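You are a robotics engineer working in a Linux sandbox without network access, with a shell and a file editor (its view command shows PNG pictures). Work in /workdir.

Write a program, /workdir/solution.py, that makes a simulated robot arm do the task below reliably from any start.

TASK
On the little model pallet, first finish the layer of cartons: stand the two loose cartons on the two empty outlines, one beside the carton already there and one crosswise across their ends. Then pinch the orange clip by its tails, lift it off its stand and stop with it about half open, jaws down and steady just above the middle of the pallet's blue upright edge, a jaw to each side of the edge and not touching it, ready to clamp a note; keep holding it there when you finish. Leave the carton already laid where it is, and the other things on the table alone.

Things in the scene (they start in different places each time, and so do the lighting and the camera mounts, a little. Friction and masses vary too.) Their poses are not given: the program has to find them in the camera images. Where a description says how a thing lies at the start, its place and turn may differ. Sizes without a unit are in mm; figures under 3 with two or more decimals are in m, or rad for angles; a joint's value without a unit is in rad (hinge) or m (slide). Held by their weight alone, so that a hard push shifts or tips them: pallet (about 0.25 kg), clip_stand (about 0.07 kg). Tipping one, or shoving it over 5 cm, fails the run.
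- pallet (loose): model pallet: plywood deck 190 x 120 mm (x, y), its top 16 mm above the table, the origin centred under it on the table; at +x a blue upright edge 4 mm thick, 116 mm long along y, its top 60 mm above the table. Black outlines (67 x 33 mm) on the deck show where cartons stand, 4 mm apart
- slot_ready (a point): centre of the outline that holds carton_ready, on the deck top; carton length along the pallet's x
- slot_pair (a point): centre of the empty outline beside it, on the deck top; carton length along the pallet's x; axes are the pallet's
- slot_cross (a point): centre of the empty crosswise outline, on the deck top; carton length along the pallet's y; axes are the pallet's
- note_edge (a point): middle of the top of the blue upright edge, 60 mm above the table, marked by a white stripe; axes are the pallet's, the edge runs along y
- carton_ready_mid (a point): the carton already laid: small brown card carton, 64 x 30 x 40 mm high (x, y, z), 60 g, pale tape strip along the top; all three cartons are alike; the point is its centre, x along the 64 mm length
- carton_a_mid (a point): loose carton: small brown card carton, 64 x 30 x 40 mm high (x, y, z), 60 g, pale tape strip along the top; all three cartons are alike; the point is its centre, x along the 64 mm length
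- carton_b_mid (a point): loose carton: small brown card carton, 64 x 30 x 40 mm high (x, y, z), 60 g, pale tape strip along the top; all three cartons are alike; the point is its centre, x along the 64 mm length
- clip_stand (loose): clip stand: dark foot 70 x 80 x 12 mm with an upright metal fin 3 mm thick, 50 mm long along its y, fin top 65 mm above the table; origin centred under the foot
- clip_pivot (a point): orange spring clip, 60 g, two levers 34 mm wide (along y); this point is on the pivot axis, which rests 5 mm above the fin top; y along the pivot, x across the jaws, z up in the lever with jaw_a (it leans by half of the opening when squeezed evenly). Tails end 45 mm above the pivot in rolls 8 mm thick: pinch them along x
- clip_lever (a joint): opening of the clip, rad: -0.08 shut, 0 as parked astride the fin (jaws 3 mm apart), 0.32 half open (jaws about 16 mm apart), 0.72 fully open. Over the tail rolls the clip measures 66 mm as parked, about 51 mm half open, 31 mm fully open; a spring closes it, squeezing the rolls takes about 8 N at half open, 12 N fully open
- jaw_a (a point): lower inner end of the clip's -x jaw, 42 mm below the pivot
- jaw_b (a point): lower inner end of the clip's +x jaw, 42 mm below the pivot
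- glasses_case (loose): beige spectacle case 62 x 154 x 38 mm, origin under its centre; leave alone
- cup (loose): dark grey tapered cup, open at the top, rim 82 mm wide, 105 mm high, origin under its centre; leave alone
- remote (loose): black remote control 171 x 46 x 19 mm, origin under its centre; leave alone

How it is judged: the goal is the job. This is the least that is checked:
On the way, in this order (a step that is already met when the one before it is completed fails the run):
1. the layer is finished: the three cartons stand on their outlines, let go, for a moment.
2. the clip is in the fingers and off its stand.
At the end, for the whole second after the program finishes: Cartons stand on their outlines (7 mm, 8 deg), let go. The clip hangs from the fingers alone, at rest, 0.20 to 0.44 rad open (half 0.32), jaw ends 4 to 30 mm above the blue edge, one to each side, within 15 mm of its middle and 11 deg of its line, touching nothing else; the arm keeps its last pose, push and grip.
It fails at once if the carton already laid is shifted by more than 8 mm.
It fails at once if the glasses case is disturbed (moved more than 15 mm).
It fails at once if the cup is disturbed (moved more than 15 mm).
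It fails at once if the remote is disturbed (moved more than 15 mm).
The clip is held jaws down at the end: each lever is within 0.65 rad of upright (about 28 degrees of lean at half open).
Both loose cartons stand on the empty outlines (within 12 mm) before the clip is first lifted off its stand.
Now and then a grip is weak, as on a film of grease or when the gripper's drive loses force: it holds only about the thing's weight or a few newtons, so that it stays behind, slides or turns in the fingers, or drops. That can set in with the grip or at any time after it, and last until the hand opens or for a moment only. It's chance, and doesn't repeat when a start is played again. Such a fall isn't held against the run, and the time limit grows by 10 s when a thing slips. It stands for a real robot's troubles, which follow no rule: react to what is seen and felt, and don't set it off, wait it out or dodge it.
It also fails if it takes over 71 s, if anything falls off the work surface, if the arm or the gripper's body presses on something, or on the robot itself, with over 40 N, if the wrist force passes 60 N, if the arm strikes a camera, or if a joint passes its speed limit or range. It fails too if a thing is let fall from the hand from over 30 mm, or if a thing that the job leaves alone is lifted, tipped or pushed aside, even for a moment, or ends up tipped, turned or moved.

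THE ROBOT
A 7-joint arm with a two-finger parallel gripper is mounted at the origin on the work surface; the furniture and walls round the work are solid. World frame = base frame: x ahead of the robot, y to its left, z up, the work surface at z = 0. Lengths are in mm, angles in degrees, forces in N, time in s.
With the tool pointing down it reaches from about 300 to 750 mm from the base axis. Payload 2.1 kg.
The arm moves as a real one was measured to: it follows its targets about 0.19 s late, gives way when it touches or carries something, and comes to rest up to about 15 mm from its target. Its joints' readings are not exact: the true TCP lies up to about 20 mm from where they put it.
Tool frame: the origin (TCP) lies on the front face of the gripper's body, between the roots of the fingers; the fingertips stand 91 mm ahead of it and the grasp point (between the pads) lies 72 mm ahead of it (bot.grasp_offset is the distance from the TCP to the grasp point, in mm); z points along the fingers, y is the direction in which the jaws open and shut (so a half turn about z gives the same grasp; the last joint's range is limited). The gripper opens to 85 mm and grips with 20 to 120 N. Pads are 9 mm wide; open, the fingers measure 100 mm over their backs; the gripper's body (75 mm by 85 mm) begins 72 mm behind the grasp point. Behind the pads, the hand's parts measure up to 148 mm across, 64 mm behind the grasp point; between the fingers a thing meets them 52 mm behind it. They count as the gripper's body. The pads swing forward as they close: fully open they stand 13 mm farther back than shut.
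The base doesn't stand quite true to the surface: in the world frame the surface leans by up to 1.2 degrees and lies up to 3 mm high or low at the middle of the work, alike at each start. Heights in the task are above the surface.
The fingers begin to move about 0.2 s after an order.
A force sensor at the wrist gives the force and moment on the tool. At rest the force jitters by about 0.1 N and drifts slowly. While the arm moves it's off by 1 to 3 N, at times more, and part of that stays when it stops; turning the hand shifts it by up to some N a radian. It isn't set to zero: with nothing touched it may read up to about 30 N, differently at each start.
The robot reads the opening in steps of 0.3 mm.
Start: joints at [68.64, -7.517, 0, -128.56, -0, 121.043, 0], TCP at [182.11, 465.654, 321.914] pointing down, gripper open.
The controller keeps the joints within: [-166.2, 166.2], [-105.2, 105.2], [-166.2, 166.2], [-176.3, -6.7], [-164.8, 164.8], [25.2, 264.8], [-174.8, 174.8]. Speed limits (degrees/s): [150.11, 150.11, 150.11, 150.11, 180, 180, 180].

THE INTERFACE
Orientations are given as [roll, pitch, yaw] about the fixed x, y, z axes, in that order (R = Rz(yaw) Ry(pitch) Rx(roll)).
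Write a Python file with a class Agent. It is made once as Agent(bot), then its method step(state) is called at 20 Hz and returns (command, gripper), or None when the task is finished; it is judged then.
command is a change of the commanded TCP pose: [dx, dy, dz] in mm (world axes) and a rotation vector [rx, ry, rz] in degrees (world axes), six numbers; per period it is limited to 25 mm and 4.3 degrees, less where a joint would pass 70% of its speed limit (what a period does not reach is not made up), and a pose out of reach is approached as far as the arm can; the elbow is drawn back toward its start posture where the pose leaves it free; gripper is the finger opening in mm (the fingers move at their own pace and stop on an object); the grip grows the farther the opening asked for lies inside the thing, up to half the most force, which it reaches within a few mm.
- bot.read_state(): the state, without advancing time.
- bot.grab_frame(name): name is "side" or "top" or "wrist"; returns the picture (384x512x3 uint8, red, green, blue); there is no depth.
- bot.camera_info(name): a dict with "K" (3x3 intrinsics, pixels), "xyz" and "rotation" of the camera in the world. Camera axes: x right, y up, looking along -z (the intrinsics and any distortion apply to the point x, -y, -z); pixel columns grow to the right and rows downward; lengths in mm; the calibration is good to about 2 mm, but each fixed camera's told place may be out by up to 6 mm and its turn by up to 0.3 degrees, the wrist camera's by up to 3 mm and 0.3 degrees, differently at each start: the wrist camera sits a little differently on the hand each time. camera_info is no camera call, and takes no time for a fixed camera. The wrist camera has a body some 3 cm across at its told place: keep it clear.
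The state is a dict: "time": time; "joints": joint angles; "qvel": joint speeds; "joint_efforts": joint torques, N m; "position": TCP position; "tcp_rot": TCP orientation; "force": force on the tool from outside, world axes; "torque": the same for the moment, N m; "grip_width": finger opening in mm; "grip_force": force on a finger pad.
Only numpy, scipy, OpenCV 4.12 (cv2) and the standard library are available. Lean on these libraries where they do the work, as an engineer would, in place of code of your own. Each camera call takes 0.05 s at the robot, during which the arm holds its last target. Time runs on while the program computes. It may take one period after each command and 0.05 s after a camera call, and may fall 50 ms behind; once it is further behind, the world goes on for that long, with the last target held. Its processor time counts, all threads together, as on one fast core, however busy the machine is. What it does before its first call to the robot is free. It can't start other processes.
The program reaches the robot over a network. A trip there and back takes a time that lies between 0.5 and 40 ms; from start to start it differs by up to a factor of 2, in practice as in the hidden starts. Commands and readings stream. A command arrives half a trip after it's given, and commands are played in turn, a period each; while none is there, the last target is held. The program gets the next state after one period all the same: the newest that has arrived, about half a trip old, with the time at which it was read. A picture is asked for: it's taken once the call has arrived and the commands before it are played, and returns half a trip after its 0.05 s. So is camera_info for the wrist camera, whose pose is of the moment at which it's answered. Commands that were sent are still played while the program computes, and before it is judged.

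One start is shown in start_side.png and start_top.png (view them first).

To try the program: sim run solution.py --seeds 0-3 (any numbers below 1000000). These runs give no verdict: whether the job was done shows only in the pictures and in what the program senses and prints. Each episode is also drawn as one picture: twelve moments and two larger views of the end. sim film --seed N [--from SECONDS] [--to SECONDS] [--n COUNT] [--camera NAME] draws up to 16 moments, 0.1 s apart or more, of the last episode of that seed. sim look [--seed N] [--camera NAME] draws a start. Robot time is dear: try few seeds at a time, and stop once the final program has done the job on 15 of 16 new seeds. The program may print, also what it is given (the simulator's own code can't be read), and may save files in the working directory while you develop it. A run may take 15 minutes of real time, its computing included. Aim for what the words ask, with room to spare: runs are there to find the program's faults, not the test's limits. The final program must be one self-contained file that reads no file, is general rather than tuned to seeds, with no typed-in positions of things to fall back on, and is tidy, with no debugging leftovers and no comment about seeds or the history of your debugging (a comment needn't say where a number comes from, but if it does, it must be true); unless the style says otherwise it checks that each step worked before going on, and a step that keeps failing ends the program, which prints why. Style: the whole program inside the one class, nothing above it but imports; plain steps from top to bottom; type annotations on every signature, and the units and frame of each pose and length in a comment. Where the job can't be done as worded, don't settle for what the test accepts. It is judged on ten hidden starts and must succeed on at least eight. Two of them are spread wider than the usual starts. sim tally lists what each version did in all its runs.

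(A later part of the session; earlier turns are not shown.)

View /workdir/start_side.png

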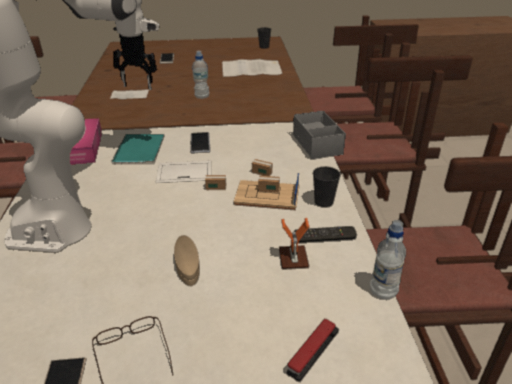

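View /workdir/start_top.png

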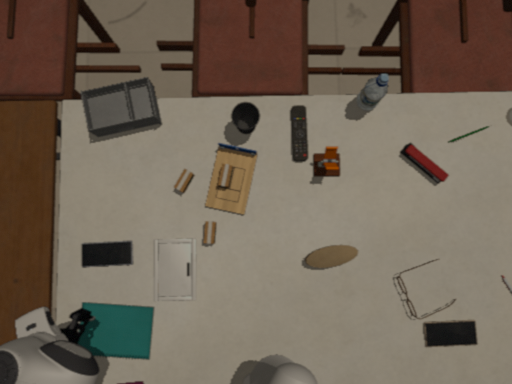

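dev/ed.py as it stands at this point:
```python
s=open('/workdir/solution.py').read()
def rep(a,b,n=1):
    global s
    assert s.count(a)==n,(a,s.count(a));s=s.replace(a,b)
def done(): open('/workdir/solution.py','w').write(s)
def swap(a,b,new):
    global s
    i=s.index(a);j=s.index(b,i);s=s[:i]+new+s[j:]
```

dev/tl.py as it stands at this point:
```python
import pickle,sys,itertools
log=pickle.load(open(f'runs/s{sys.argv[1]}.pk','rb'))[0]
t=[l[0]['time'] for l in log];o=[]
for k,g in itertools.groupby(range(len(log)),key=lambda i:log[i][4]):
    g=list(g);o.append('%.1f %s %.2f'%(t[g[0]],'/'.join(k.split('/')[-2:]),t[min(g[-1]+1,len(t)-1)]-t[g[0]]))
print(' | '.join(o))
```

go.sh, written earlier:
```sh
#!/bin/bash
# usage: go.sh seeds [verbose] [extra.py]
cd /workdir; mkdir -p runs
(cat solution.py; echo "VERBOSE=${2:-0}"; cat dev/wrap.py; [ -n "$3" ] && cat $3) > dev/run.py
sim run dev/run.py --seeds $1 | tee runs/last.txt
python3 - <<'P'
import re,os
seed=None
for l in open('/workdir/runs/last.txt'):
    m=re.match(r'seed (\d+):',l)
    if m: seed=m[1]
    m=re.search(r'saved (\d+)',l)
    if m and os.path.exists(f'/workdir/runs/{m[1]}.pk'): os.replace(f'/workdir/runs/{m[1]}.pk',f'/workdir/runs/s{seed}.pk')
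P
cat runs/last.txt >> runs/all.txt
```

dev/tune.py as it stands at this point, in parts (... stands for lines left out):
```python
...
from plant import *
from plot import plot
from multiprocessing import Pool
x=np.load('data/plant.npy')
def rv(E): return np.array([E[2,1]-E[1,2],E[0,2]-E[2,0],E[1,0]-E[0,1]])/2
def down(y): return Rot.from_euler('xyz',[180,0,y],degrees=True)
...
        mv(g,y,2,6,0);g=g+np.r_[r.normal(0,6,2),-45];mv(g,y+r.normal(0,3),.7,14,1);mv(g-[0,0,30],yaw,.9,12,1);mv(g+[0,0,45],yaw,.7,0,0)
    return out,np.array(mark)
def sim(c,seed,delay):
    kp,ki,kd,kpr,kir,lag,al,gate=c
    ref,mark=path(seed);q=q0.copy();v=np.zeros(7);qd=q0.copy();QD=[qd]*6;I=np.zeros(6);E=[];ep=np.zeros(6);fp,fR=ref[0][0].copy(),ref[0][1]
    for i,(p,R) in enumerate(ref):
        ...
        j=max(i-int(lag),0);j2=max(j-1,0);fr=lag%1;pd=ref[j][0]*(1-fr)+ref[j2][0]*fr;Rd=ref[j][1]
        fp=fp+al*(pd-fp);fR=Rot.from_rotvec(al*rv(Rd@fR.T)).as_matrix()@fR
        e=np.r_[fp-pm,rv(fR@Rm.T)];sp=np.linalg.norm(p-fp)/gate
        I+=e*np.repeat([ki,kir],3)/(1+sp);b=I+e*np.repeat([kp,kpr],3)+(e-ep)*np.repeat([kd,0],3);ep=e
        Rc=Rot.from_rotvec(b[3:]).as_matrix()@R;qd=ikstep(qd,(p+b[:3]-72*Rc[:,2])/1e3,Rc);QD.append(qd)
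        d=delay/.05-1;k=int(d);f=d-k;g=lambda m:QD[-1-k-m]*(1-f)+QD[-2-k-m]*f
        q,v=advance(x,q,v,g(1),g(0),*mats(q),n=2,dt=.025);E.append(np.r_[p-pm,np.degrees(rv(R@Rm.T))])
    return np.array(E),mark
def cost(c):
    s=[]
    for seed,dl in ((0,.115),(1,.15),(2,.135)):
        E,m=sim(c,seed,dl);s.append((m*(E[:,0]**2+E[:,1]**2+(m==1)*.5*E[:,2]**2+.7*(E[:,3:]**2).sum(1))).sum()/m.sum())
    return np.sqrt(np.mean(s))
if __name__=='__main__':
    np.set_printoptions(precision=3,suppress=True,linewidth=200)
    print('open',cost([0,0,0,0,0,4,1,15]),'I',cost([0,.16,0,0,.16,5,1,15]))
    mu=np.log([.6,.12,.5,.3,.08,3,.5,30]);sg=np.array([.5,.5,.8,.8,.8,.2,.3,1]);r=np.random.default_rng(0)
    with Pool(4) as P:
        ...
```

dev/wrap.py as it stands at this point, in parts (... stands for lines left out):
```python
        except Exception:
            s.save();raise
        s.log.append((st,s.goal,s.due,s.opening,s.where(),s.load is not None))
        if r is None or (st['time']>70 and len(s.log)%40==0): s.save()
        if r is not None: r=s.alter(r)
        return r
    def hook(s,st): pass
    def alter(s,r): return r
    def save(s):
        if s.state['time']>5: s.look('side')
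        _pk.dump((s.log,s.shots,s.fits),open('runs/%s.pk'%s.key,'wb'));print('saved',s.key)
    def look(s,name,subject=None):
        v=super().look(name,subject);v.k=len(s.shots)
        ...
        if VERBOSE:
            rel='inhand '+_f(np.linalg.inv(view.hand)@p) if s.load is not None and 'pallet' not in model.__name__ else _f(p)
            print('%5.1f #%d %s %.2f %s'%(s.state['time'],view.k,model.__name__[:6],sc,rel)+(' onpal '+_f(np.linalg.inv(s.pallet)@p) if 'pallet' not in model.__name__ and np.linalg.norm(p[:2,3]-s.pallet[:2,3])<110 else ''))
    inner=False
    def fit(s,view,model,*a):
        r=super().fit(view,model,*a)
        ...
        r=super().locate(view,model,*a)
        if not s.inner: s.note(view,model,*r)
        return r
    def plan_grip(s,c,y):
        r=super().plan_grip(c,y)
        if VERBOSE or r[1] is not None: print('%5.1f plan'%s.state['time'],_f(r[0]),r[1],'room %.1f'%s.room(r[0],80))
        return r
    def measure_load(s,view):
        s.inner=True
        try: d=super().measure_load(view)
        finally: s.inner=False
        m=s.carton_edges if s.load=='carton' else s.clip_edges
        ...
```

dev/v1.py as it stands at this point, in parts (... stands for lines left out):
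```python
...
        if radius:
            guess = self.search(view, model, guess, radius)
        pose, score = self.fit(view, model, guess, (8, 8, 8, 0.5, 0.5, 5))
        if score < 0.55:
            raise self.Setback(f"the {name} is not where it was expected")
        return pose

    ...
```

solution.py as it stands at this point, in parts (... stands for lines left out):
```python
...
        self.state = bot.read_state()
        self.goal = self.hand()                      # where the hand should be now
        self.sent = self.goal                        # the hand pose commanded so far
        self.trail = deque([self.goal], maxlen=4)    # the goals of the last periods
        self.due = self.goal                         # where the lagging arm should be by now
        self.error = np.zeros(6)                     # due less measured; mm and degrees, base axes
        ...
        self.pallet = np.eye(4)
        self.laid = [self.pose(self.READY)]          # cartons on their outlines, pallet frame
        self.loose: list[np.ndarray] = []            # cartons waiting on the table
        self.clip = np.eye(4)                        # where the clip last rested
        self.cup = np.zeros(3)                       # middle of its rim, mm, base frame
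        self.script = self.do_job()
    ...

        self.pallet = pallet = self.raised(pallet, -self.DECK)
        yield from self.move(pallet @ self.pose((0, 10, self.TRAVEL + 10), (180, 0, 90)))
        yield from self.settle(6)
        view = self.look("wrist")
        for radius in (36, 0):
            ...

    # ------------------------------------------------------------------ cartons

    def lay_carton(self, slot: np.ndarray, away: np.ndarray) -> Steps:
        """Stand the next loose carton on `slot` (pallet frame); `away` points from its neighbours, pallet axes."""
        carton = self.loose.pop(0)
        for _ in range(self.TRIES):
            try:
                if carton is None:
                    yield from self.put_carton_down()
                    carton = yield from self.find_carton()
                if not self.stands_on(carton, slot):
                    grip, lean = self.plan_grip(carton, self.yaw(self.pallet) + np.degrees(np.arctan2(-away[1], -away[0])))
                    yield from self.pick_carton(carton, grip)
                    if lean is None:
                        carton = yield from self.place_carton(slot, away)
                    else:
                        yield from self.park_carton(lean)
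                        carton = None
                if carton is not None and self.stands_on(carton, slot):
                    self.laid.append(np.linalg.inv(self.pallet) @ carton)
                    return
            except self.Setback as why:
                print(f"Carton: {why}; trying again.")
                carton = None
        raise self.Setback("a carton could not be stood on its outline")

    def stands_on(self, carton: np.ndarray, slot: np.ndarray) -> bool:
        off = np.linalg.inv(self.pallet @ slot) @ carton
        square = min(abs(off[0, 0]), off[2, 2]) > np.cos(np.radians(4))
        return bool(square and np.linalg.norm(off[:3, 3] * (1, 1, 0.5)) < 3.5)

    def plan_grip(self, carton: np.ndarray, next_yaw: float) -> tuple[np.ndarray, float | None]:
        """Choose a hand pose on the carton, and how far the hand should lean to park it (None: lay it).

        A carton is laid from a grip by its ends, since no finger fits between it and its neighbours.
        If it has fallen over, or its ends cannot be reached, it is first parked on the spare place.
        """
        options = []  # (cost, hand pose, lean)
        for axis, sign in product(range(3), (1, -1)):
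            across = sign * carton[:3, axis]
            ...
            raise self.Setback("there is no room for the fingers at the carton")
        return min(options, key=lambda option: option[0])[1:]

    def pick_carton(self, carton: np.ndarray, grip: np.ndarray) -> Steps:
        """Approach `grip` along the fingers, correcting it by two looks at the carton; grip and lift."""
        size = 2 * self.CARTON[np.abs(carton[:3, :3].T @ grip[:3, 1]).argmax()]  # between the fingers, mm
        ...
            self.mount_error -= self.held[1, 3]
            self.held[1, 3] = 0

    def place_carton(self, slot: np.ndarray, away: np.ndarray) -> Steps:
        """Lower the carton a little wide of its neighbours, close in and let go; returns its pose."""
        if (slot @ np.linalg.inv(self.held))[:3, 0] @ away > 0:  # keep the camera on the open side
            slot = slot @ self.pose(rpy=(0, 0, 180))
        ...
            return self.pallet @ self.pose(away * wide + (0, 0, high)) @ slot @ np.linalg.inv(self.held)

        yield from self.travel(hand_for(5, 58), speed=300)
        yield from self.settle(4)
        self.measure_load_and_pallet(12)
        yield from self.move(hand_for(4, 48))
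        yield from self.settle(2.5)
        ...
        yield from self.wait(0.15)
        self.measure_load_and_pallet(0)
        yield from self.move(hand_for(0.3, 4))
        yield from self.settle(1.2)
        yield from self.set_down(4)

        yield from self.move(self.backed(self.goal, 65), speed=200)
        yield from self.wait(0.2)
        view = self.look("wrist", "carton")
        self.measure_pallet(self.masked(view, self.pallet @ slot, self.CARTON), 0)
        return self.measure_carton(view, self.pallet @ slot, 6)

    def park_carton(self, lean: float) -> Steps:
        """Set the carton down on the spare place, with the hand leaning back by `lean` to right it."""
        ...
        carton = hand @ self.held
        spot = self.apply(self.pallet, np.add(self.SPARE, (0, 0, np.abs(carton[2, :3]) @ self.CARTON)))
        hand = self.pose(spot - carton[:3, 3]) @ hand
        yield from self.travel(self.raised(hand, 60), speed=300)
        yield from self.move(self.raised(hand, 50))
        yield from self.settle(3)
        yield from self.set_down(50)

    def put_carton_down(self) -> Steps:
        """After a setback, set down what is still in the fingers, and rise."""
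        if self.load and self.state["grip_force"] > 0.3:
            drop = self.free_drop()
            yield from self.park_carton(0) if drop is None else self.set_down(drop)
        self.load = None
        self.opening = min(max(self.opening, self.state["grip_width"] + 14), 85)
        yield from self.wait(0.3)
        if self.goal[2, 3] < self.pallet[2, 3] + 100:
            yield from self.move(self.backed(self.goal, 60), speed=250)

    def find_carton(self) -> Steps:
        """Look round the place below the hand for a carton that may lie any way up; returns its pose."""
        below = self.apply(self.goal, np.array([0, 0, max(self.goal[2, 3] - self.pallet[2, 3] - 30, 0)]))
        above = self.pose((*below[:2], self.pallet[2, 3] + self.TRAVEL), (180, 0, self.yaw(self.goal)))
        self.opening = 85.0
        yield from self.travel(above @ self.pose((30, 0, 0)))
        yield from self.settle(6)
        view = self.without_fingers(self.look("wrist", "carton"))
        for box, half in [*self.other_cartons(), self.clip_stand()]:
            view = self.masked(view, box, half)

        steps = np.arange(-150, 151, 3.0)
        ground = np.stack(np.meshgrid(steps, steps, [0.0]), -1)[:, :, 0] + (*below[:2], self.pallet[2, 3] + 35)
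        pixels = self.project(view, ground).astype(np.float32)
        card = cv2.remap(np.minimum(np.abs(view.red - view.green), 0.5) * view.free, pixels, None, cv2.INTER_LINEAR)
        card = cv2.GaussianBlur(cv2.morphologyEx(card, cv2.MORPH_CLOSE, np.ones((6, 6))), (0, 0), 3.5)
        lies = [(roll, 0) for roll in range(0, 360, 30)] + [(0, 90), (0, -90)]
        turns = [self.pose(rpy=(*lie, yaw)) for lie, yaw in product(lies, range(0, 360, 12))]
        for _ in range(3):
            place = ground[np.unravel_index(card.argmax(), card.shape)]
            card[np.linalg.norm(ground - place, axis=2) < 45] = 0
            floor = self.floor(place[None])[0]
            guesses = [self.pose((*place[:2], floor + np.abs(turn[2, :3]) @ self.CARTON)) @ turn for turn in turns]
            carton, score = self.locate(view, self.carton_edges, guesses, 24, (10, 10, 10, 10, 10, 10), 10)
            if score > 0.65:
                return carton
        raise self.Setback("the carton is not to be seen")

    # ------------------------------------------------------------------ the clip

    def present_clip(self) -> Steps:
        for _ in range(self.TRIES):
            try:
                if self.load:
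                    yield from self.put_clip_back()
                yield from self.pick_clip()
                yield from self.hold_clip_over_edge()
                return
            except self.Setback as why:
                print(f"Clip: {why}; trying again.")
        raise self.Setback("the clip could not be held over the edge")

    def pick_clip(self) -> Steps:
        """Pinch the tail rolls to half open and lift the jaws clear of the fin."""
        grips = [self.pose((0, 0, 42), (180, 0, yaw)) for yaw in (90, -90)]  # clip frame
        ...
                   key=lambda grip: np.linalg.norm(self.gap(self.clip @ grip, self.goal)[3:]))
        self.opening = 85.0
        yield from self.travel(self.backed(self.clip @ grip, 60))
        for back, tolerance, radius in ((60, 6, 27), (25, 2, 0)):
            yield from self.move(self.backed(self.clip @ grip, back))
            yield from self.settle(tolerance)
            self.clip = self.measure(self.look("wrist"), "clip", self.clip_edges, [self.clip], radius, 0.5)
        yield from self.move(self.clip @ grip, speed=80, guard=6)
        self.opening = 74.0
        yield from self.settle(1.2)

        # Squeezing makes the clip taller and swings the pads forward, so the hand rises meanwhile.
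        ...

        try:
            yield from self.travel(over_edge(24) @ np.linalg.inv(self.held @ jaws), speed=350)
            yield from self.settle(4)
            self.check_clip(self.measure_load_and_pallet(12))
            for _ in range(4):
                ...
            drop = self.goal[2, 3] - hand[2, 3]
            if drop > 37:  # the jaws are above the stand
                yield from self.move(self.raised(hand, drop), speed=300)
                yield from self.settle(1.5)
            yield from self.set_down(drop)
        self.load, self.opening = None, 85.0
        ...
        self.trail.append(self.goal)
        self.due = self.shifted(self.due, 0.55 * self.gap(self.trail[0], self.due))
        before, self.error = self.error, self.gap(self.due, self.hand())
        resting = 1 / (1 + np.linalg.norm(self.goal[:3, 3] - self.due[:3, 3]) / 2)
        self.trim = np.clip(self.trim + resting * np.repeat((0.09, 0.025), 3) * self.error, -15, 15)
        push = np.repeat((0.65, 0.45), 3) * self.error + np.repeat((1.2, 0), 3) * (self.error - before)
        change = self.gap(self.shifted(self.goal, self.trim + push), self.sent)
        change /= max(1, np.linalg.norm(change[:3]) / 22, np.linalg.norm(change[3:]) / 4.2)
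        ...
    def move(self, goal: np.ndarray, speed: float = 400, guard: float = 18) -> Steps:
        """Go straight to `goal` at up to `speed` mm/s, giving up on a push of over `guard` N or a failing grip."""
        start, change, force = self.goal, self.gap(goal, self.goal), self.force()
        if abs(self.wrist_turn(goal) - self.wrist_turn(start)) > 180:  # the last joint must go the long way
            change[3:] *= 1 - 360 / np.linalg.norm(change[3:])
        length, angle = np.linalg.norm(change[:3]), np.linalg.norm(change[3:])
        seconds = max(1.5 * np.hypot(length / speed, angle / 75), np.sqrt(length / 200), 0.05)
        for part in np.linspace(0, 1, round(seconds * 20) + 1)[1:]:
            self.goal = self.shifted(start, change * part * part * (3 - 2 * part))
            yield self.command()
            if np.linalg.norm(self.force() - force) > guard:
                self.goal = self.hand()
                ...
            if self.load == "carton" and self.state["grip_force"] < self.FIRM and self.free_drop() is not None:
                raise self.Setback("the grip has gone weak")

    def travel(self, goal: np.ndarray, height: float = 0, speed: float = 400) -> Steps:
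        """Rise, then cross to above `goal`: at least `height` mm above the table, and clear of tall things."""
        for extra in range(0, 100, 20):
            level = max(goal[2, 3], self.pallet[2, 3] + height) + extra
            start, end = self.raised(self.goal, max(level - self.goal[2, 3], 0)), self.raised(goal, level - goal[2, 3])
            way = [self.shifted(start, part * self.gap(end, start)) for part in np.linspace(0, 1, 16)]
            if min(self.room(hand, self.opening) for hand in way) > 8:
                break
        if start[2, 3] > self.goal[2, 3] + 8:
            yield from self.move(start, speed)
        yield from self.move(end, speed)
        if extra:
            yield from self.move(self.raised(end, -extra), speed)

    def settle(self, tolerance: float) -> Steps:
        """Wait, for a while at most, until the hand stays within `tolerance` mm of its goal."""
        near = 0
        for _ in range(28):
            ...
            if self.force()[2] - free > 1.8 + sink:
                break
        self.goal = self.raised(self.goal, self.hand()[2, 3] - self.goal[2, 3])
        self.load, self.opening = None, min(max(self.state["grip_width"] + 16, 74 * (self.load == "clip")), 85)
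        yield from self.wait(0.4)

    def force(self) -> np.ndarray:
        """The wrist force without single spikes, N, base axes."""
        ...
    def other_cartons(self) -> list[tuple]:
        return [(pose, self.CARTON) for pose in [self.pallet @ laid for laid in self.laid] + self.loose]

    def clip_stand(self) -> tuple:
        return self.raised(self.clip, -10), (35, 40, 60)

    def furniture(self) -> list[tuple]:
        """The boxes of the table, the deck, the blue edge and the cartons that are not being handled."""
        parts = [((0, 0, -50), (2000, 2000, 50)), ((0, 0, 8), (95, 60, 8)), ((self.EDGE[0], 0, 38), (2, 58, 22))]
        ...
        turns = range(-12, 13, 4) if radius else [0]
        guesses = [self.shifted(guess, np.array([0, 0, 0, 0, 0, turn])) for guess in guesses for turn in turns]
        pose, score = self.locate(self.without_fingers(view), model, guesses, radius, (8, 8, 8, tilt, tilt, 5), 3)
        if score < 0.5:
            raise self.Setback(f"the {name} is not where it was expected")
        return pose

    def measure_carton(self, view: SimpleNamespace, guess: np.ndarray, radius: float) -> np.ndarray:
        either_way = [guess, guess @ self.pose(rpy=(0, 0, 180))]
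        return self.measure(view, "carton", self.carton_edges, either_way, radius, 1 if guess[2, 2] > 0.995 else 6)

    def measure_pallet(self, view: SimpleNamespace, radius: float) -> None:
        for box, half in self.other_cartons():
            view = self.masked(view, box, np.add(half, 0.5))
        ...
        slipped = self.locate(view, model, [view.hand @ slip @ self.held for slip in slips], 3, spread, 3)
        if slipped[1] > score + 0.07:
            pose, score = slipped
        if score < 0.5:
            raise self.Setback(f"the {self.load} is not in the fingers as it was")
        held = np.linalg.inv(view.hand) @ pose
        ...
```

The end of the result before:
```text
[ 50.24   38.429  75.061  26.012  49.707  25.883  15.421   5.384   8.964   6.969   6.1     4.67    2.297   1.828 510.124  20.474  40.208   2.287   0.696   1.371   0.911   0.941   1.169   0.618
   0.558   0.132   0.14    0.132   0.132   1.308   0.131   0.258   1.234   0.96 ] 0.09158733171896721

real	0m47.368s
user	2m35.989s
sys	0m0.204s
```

```bash
cd /workdir; python3 - <<'E'
s=open('dev/tune.py').read()
s=s.replace("x=np.load('data/plant.npy')","x=np.load('data/plant2.npy')\ndef mm(q):\n    M,J=mats(q);return (M-np.eye(7)*.12)*x[29]+np.diag(np.repeat([.12*x[30],.12*x[31]],[4,3])),J\nSAG=np.array([0,x[32]-1,0,x[33]-1,0,0,0])*.02")
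s=s.replace("kp,ki,kd,kpr,kir,lag,al,gate=c","kp,ki,kd,kpr,kir,lag,al,gate,boost,cap,vs=c;pp=None")
s=s.replace("I+=e*np.repeat([ki,kir],3)/(1+sp);","st=np.exp(-np.linalg.norm(pm-(pm if pp is None else pp))/vs);pp=pm;I+=e*np.repeat([ki,kir],3)/(1+sp);I[:3]+=st*boost*e[:3]/max(1,np.linalg.norm(e[:3])/cap);")
s=s.replace("g(1),g(0),*mats(q),n=2,dt=.025","g(1)+SAG,g(0)+SAG,*mm(q),n=3,dt=.05/3")
s=s.replace("((0,.115),(1,.15),(2,.135))","((0,.125),(1,.18),(2,.145))")
s=s.replace("s.append((m*(E[:,0]**2","s.append((m[1:]*(m[1:]==1)*(np.diff(E[:,:3],axis=0)**2).sum(1)).sum()*4/m.sum()+(m*(E[:,0]**2")
a=s.index("    print('open'")
s=s[:a]+'''    print('now',cost([.65,.09,1.2,.45,.025,3,.55,2,0,1,1]),'soft',cost([.45,.09,.6,.35,.025,3,.45,2,0,1,1]))
    mu=np.log([.5,.06,.8,.35,.025,3,.45,3,.15,2,.3]);sg=np.array([.4,.6,.7,.6,.7,.15,.25,1,.7,.6,.8]);r=np.random.default_rng(0)
    with Pool(4) as P:
        for it in range(10):
            Z=mu+sg*r.normal(size=(48,11));Z[:,6]=np.minimum(Z[:,6],0);c=np.nan_to_num(P.map(cost,list(np.exp(Z))),nan=99);o=np.argsort(c)[:9];mu=Z[o].mean(0);sg=.6*sg+.4*Z[o].std(0);print(c[o[0]],np.exp(mu),flush=True)
    print(cost(np.exp(mu)));E,m=sim(np.exp(mu),5,.145);E2,m=sim([.65,.09,1.2,.45,.025,3,.55,2,0,1,1],5,.145);plot(np.arange(len(E))*.05,[('pos',E[:,:3],-4,4),('old',E2[:,:3],-4,4),('m',m)])
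'''
open('dev/tune.py','w').write(s)
E
time python3 dev/tune.py
```

View /workdir/m.png

```text
now 2.190310845171615 soft 2.3213535030304646
2.227774222944294 [0.458 0.064 1.073 0.341 0.022 2.912 0.498 2.445 0.111 1.056 0.285]
2.1925336729075124 [0.511 0.058 0.943 0.339 0.025 2.853 0.536 1.501 0.114 0.779 0.253]
2.1191421786716726 [0.564 0.063 1.191 0.424 0.024 2.761 0.609 1.65  0.077 1.059 0.339]
2.1797628169345744 [0.536 0.061 1.081 0.597 0.022 2.661 0.623 1.517 0.069 0.868 0.342]
2.127796663783262 [0.525 0.06  1.045 0.916 0.023 2.465 0.601 1.555 0.048 0.748 0.346]
2.131822636592768 [0.491 0.073 1.224 0.963 0.017 2.524 0.61  1.299 0.043 0.869 0.376]
2.077039493370514 [0.502 0.087 1.223 1.031 0.017 2.475 0.629 1.043 0.043 0.93  0.325]
2.0708233938853184 [0.479 0.088 1.245 0.967 0.017 2.431 0.657 0.84  0.038 0.853 0.311]
2.0851952188421814 [0.497 0.083 1.308 0.928 0.021 2.495 0.682 0.937 0.038 0.763 0.375]
2.072879450135461 [0.485 0.085 1.264 0.98  0.02  2.396 0.716 0.857 0.04  0.691 0.336]
2.07498974627305

real	2m19.010s
user	8m59.185s
sys	0m0.082s
```

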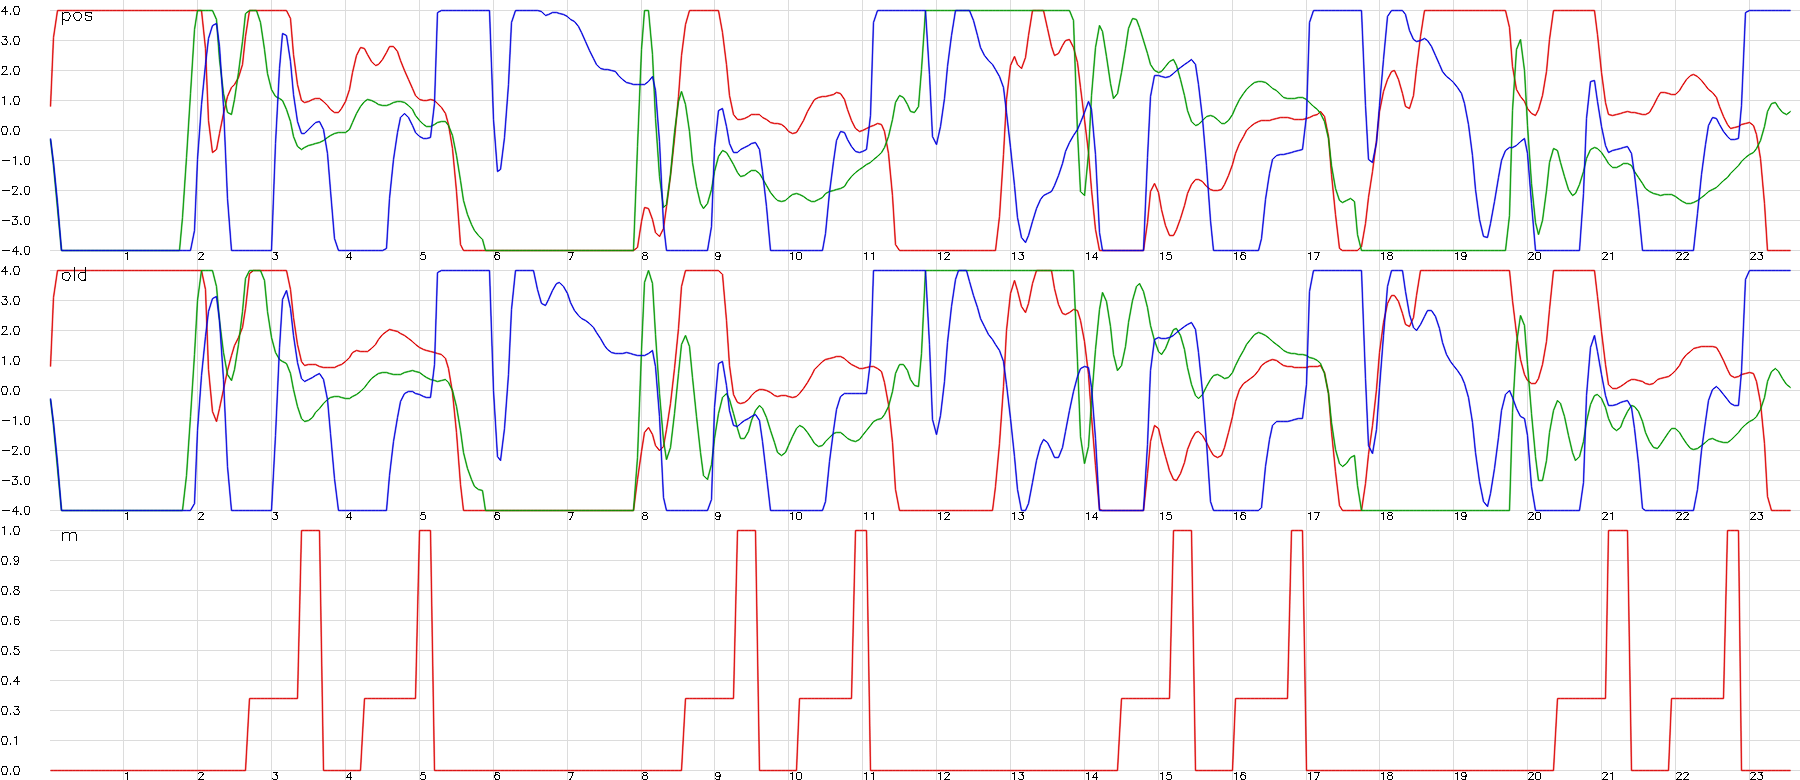

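```bash
cd /workdir; python3 - <<'E'
import sys;sys.path.insert(0,'dev')
from ed import *
rep("deque([self.goal], maxlen=4)","deque([self.goal], maxlen=3)")
rep("self.goal[:3, 3] - self.due[:3, 3]) / 2)","self.goal[:3, 3] - self.due[:3, 3]))")
rep("np.repeat((0.09, 0.025), 3)","np.repeat((0.11, 0.02), 3)")
rep("np.repeat((0.65, 0.45), 3) * self.error + np.repeat((1.2, 0), 3)","np.repeat((0.48, 0.7), 3) * self.error + np.repeat((1.0, 0), 3)")
rep('''        self.clip = np.eye(4)   ''','''        self.carton: np.ndarray | None = None        # where the one being handled last rested; None if lost
        self.clip = np.eye(4)   ''')
swap("    def lay_carton(","    def plan_grip(",'''    def lay_carton(self, slot: np.ndarray, away: np.ndarray) -> Steps:
        """Stand the next loose carton on `slot` (pallet frame); `away` points from its neighbours, pallet axes."""
        self.carton = self.loose.pop(0)
        for _ in range(self.TRIES):
            try:
                yield from self.put_carton_down()
                if self.carton is None:
                    yield from self.find_carton()
                grip, lean = self.plan_grip(self.yaw(self.pallet) + np.degrees(np.arctan2(-away[1], -away[0])))
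                grip = yield from self.approach_carton(grip)
                if not self.stands_on(slot):
                    yield from self.pick_carton(grip)
                    yield from self.place_carton(slot, away) if lean is None else self.park_carton(lean)
                if self.stands_on(slot):
                    self.laid.append(np.linalg.inv(self.pallet) @ self.carton)
                    return
            except self.Setback as why:
                print(f"Carton: {why}; trying again.")
        raise self.Setback("a carton could not be stood on its outline")

    def stands_on(self, slot: np.ndarray) -> bool:
        off = np.linalg.inv(self.pallet @ slot) @ self.carton
        square = min(abs(off[0, 0]), off[2, 2]) > np.cos(np.radians(4.5))
        return bool(square and np.linalg.norm(off[:3, 3] * (1, 1, 0.5)) < 3.5)

''')
rep("def plan_grip(self, carton: np.ndarray, next_yaw: float)","def plan_grip(self, next_yaw: float)")
rep("        options = []  # (cost, hand pose, lean)","        carton, options = self.carton, []  # an option is (cost, hand pose, lean)")
swap("    def pick_carton(","    def place_carton(",'''    def approach_carton(self, grip: np.ndarray) -> Steps:
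        """Come toward `grip` along the fingers, measuring the carton on the way; returns the corrected grip."""
        self.opening = self.span(grip) + 16
        off = self.gap(self.goal, grip)
        if np.linalg.norm(np.cross(off[:3], grip[:3, 2])) < 12 and np.linalg.norm(off[3:]) < 12:
            stops = [(52, 21)]  # (mm back from the grip, mm round the guess to search)
        else:
            stops = [(134, 27), (52, 3)]
            yield from self.travel(self.backed(grip, 134), self.TRAVEL)
        for back, radius in stops:
            yield from self.move(self.backed(grip, back))
            yield from self.settle(5, 5)
            guess = self.carton
            self.measure_carton(self.look("wrist", "carton"), radius)
            if self.carton[:3, 0] @ guess[:3, 0] < 0:
                guess = guess @ self.pose(rpy=(0, 0, 180))
            grip = self.carton @ np.linalg.inv(guess) @ grip
        return grip

    def span(self, hand: np.ndarray) -> float:
        """The size of the carton between the fingers, mm."""
        return 2 * self.CARTON[np.abs(self.carton[:3, :3].T @ hand[:3, 1]).argmax()]

    def pick_carton(self, grip: np.ndarray) -> Steps:
        """Close on the carton, lift it a little and see that it came along."""
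        size = self.span(grip)
        if abs((self.goal[:3, 3] - grip[:3, 3]) @ grip[:3, 1]) > 4:
            yield from self.move(self.backed(grip, 48))
        yield from self.move(grip, speed=110, guard=7)
        yield from self.settle(3, 3)
        self.opening = size - 8
        yield from self.wait(0.6)
        if abs(self.state["grip_width"] - size + 1) > 5 or self.state["grip_force"] < self.FIRM:
            raise self.Setback("the fingers did not close firmly on the carton")
        self.load, self.held = "carton", np.linalg.inv(self.hand()) @ self.carton
        self.held[1, 3] = 0
        yield from self.move(self.raised(self.goal, 20))
        yield from self.wait(0.2)
        if self.measure_load(self.look("wrist", self.load)) > 5:
            raise self.Setback("the carton slid in the fingers")
        self.mount_error -= self.held[1, 3]  # the fingers centre the carton, so this is the camera's error
        self.held[1, 3] = 0

''')
rep("close in and let go; returns its pose.","close in, let go and see where it stands.")
rep('''        yield from self.settle(4)
        self.measure_load_and_pallet(12)
        yield from self.move(hand_for(4, 48))
        yield from self.settle(2.5)
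''','''        yield from self.settle(5, 5)
        self.measure_load_and_pallet(12)
        yield from self.move(hand_for(4, 48))
        yield from self.settle(3, 4)
''')
rep('''        yield from self.settle(1.2)
        yield from self.set_down(4)
''','''        yield from self.settle(1.2, 1.6)
        yield from self.set_down(4)
''')
rep('''        self.measure_pallet(self.masked(view, self.pallet @ slot, self.CARTON), 0)
        return self.measure_carton(view, self.pallet @ slot, 6)
''','''        self.measure_pallet(self.masked(view, self.carton, self.CARTON), 0)
        self.measure_carton(view, 6)
''')
swap("        yield from self.travel(self.raised(hand, 60), speed=300)","    # ------------------------------------------------------------------ the clip",'''        yield from self.travel(self.raised(hand, 60), speed=300)
        yield from self.settle(5, 5)
        yield from self.set_down(self.goal[2, 3] - hand[2, 3])

    def put_carton_down(self) -> Steps:
        """Set down whatever a setback has left in the fingers, and open them."""
        if self.load and self.state["grip_force"] <= 0.3:
            self.load = self.carton = None
        if self.load:
            drop = self.free_drop()
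            yield from self.park_carton(0) if drop is None else self.set_down(drop)
        elif self.state["grip_force"] > 0.3:
            yield from self.let_go()

    def find_carton(self) -> Steps:
        """Look round the place below the hand for a carton that may lie any way up."""
        table = self.pallet[2, 3]
        below = self.apply(self.goal, np.array([0, 0, min(max(self.goal[2, 3] - table - 30, 0), 60)]))
        above = self.pose((*below[:2], table + self.TRAVEL), (180, 0, self.yaw(self.goal)))
        yield from self.travel(above @ self.pose((35, 0, 0)))
        self.opening = 85.0
        yield from self.wait(0.55)
        view = self.without_fingers(self.look("wrist", "carton"))
        for box, half in [*self.other_cartons(), (self.raised(self.clip, -10), (35, 40, 60))]:
            view = self.masked(view, box, half)

        # A map, on a 3 mm grid, of how much browner each place is than the table or the deck.
        steps = np.arange(-165, 166, 3.0)
        ground = np.stack(np.meshgrid(steps, steps, [0.0]), -1)[:, :, 0] + (*below[:2], table + 28)
        pixels = self.project(view, ground).astype(np.float32)
        brown = np.clip(view.warm, 0, 1.3) * (view.green - view.blue > 0.3 * (view.red - view.green)) * view.free
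        brown = cv2.remap(brown, pixels, None, cv2.INTER_LINEAR)
        deck = np.all(np.abs(self.apply(np.linalg.inv(self.pallet), ground)[..., :2]) < (99, 64), axis=2) & (brown > 0.2)
        if deck.any():
            brown[deck] = np.clip(2.5 * (brown[deck] - np.median(brown[deck])), 0, 1)
        brown = cv2.GaussianBlur(cv2.morphologyEx(brown, cv2.MORPH_CLOSE, np.ones((5, 5))), (0, 0), 4)
        brown *= np.exp(-0.5 * (steps[:, None] ** 2 + steps ** 2) / 130 ** 2)
        places = []
        for _ in range(3):
            places.append(ground[np.unravel_index(brown.argmax(), brown.shape)])
            brown[np.linalg.norm(ground - places[-1], axis=2) < 45] = 0

        flat = [(roll, 0) for roll in (0, 90, 180, 270)]
        odd = [(roll, 0) for roll in range(0, 360, 30) if roll % 90] + [(0, 90), (0, -90)]
        best, most = None, 0.6
        for place, lies in product(places, (flat, odd)):
            floor = self.floor(place[None])[0]
            turns = [self.pose(rpy=(*lie, yaw)) for lie, yaw in product(lies, range(0, 360, 12))]
            guesses = [self.pose((*place[:2], floor + np.abs(turn[2, :3]) @ self.CARTON)) @ turn for turn in turns]
            carton, score = self.locate(view, self.carton_edges, guesses, 21, (10, 10, 10, 6, 6, 10), 6)
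            if score > most:
                best, most = carton, score
            if most > 0.85:
                break
        if best is None:
            raise self.Setback("the carton is not to be seen")
        self.carton = best

''')
rep('''        for back, tolerance, radius in ((60, 6, 27), (25, 2, 0)):
            yield from self.move(self.backed(self.clip @ grip, back))
            yield from self.settle(tolerance)
''','''        for back, radius in ((60, 27), (25, 0)):
            yield from self.move(self.backed(self.clip @ grip, back))
            yield from self.settle(5, 4)
''')
rep('''        self.opening = 74.0
        yield from self.settle(1.2)''','''        self.opening = 74.0
        yield from self.settle(3, 1.5)''')
rep('''            yield from self.settle(4)
''','''            yield from self.settle(5, 4)
''')
rep('''                yield from self.settle(1.2)
''','''                yield from self.settle(3, 1.2)
''')
rep("self.settle(1.5)","self.settle(4, 1.5)")
rep("self.settle(6)","self.settle(6, 6)")
swap("    def settle(","    def wait(",'''    def settle(self, along: float, across: float) -> Steps:
        """Wait, for a while at most, until the hand stays this near its goal: mm along its x and its y."""
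        near = 0
        for _ in range(28):
            yield self.command()
            off = (np.linalg.inv(self.goal) @ self.hand())[:3, 3]
            near = near + 1 if np.all(np.abs(off) < (along, across, 4)) else 0
            if near == 4:
                return

''')
rep('''        self.load, self.opening = None, min(max(self.state["grip_width"] + 16, 74 * (self.load == "clip")), 85)
        yield from self.wait(0.4)
''','''        if self.load == "carton":  # it will come to rest on its lowest face
            self.carton = self.hand() @ self.held
            axis = np.abs(self.carton[2, :3]).argmax()
            tilt, _ = Rotation.align_vectors(self.level[:3, 2] * np.sign(self.carton[2, axis]), self.carton[:3, axis])
            self.carton = self.shifted(self.carton, np.r_[0, 0, 0, tilt.as_rotvec(degrees=True)])
            self.carton[2, 3] = self.floor(self.carton[None, :3, 3])[0] + self.CARTON[axis]
        yield from self.let_go()

    def let_go(self) -> Steps:
        self.opening = 85.0 if self.load == "clip" else min(self.state["grip_width"] + 16, 85)
        self.load = None
        yield from self.wait(0.4)
''')
swap("    def travel(","    def settle(",'''    def travel(self, goal: np.ndarray, height: float = 0, speed: float = 400) -> Steps:
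        """Go to above `goal`, at least `height` mm above the table, rising first as far as the way needs."""
        if not self.load and self.goal[2, 3] < self.pallet[2, 3] + 90:  # draw the fingers off what is between them
            yield from self.move(self.backed(self.goal, 65), speed=250)
        goal = self.raised(goal, max(self.pallet[2, 3] + height - goal[2, 3], 0))
        lowest = goal[2, 3] if self.load else 0  # a load crosses level, the empty hand may climb on its way
        for level in [lowest, *(goal[2, 3] + np.arange(0, 100, 20))]:
            start, end = (self.raised(pose, max(level - pose[2, 3], 0)) for pose in (self.goal, goal))
            way = [self.shifted(start, part * self.gap(end, start)) for part in np.linspace(0, 1, 16)]
            if min(self.room(hand, self.opening) for hand in way) > 10:
                break
        for stop in (start, end, goal):
            if stop is end or abs(stop[2, 3] - self.goal[2, 3]) > 8:
                yield from self.move(stop, speed)

''')
rep('''    def clip_stand(self) -> tuple:
        return self.raised(self.clip, -10), (35, 40, 60)

''','')
swap("    def measure_carton(","    def measure_pallet(",'''    def measure_carton(self, view: SimpleNamespace, radius: float) -> None:
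        guess, self.carton = self.carton, None  # it counts as lost unless it is seen
        either_way = [guess, guess @ self.pose(rpy=(0, 0, 180))]
        self.carton = self.measure(view, "carton", self.carton_edges, either_way, radius, 2 if guess[2, 2] > 0.99 else 6)

''')
rep("if score < 0.5:\n            raise self.Setback(f\"the {name} is not where","if score < 0.55:\n            raise self.Setback(f\"the {name} is not where")
rep('''        seconds = max(1.5 * np.hypot(length / speed, angle / 75), np.sqrt(length / 200), 0.05)
        for part in np.linspace(0, 1, round(seconds * 20) + 1)[1:]:
            self.goal = self.shifted(start, change * part * part * (3 - 2 * part))
''','''        cruise = max(np.hypot(length / speed, angle / 72), np.sqrt(length / 1000), 0.05)  # s
        ramp = min(cruise, 0.45)  # s
        speeds = np.convolve(np.ones(int(cruise * 20 + 0.99)), np.hanning(round(ramp * 20) + 6)[2:-2])
        for part in speeds.cumsum() / speeds.sum():
            self.goal = self.shifted(start, change * part)
''')
rep("""        if abs(self.wrist_turn(goal)""","""        if np.abs(change).max() < 0.1:
            return
        if abs(self.wrist_turn(goal)""")
rep("TRIES = 6","TRIES = 7")
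done()
w=open('dev/wrap.py').read().replace("def plan_grip(s,c,y):\n        r=super().plan_grip(c,y)","def plan_grip(s,y):\n        r=super().plan_grip(y)").replace("if r is None or (st['time']>70 and len(s.log)%40==0): s.save()","if r is None or (st['time']>79 and not s.saved): s.save()").replace("    inner=False","    inner=saved=False").replace("    def save(s):\n","    def save(s):\n        s.saved=True\n")
open('dev/wrap.py','w').write(w)
E
dev/go.sh 7-10 0;  python3 dev/tl.py 7
```

```text
seed 7: ran (41.23 s, 2.1 s of it while the program computed)
  peaks (forces smoothed over 0.04 s; joint_speed as a share of its limit): {'wrist_N': 10.97, 'joint_speed': 0.47}
  printed:
     35.5 slide 3.5
    Done: the layer is finished and the clip is held over the blue edge.
    saved 41554
seed 8: ran (40.17 s, 2.0 s of it while the program computed)
  peaks (forces smoothed over 0.04 s; joint_speed as a share of its limit): {'wrist_N': 12.27, 'joint_speed': 0.44}
  printed:
     34.2 slide 3.9
    Done: the layer is finished and the clip is held over the blue edge.
    saved 38995
seed 9: ran (39.85 s, 1.98 s of it while the program computed)
  peaks (forces smoothed over 0.04 s; joint_speed as a share of its limit): {'wrist_N': 10.57, 'joint_speed': 0.45}
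  printed:
    Done: the layer is finished and the clip is held over the blue edge.
    saved 38874
seed 10: ran (43.64 s, 1.97 s of it while the program computed)
  peaks (forces smoothed over 0.04 s; joint_speed as a share of its limit): {'wrist_N': 10.59, 'joint_speed': 0.46}
  printed:
     37.5 slide 3.5
    Done: the layer is finished and the clip is held over the blue edge.
    saved 40383
seed 7 drawn, picture: /workdir/pics/film_19_7.png
seed 8 drawn, picture: /workdir/pics/film_19_8.png
seed 9 drawn, picture: /workdir/pics/film_19_9.png
seed 10 drawn, picture: /workdir/pics/film_19_10.png
4 run
0.0 survey/move 2.55 | 2.5 survey/settle 0.25 | 2.8 travel/move 1.88 | 4.7 approach_carton/move 0.20 | 4.9 approach_carton/settle 0.20 | 5.1 approach_carton/move 0.77 | 5.8 approach_carton/settle 0.40 | 6.2 pick_carton/move 1.11 | 7.3 pick_carton/settle 0.20 | 7.5 pick_carton/wait 0.60 | 8.2 pick_carton/move 0.35 | 8.5 pick_carton/wait 0.20 | 8.7 travel/move 2.52 | 11.2 place_carton/settle 0.20 | 11.4 place_carton/move 0.51 | 11.9 place_carton/settle 0.25 | 12.2 place_carton/move 1.05 | 13.2 place_carton/wait 0.15 | 13.4 place_carton/move 0.37 | 13.7 place_carton/settle 0.20 | 13.9 place_carton/set_down 0.55 | 14.5 let_go/wait 0.40 | 14.9 place_carton/move 0.70 | 15.6 place_carton/wait 0.20 | 15.8 travel/move 2.48 | 18.3 approach_carton/move 0.20 | 18.5 approach_carton/settle 0.20 | 18.7 approach_carton/move 0.71 | 19.4 approach_carton/settle 0.45 | 19.8 pick_carton/move 1.06 | 20.9 pick_carton/settle 0.20 | 21.1 pick_carton/wait 0.60 | 21.7 pick_carton/move 0.35 | 22.0 pick_carton/wait 0.20 | 22.2 travel/move 2.22 | 24.5 place_carton/settle 0.20 | 24.7 place_carton/move 0.45 | 25.1 place_carton/settle 0.75 | 25.9 place_carton/move 1.05 | 26.9 place_carton/wait 0.15 | 27.1 place_carton/move 0.38 | 27.4 place_carton/settle 0.35 | 27.8 place_carton/set_down 0.60 | 28.4 let_go/wait 0.40 | 28.8 place_carton/move 0.75 | 29.5 place_carton/wait 0.20 | 29.7 travel/move 2.07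 | 31.8 pick_clip/settle 0.20 | 32.0 pick_clip/move 0.50 | 32.5 pick_clip/settle 0.50 | 33.0 pick_clip/move 0.76 | 33.8 pick_clip/settle 0.20 | 34.0 present_clip/pick_clip 0.70 | 34.7 pick_clip/wait 0.30 | 35.0 pick_clip/move 0.35 | 35.3 pick_clip/wait 0.20 | 35.5 pick_clip/move 0.75 | 36.3 travel/move 1.25 | 37.5 hold_clip_over_edge/settle 0.35 | 37.9 hold_clip_over_edge/move 0.50 | 38.4 hold_clip_over_edge/settle 1.05 | 39.4 present_clip/hold_clip_over_edge 0.30 | 39.7  0.00
```

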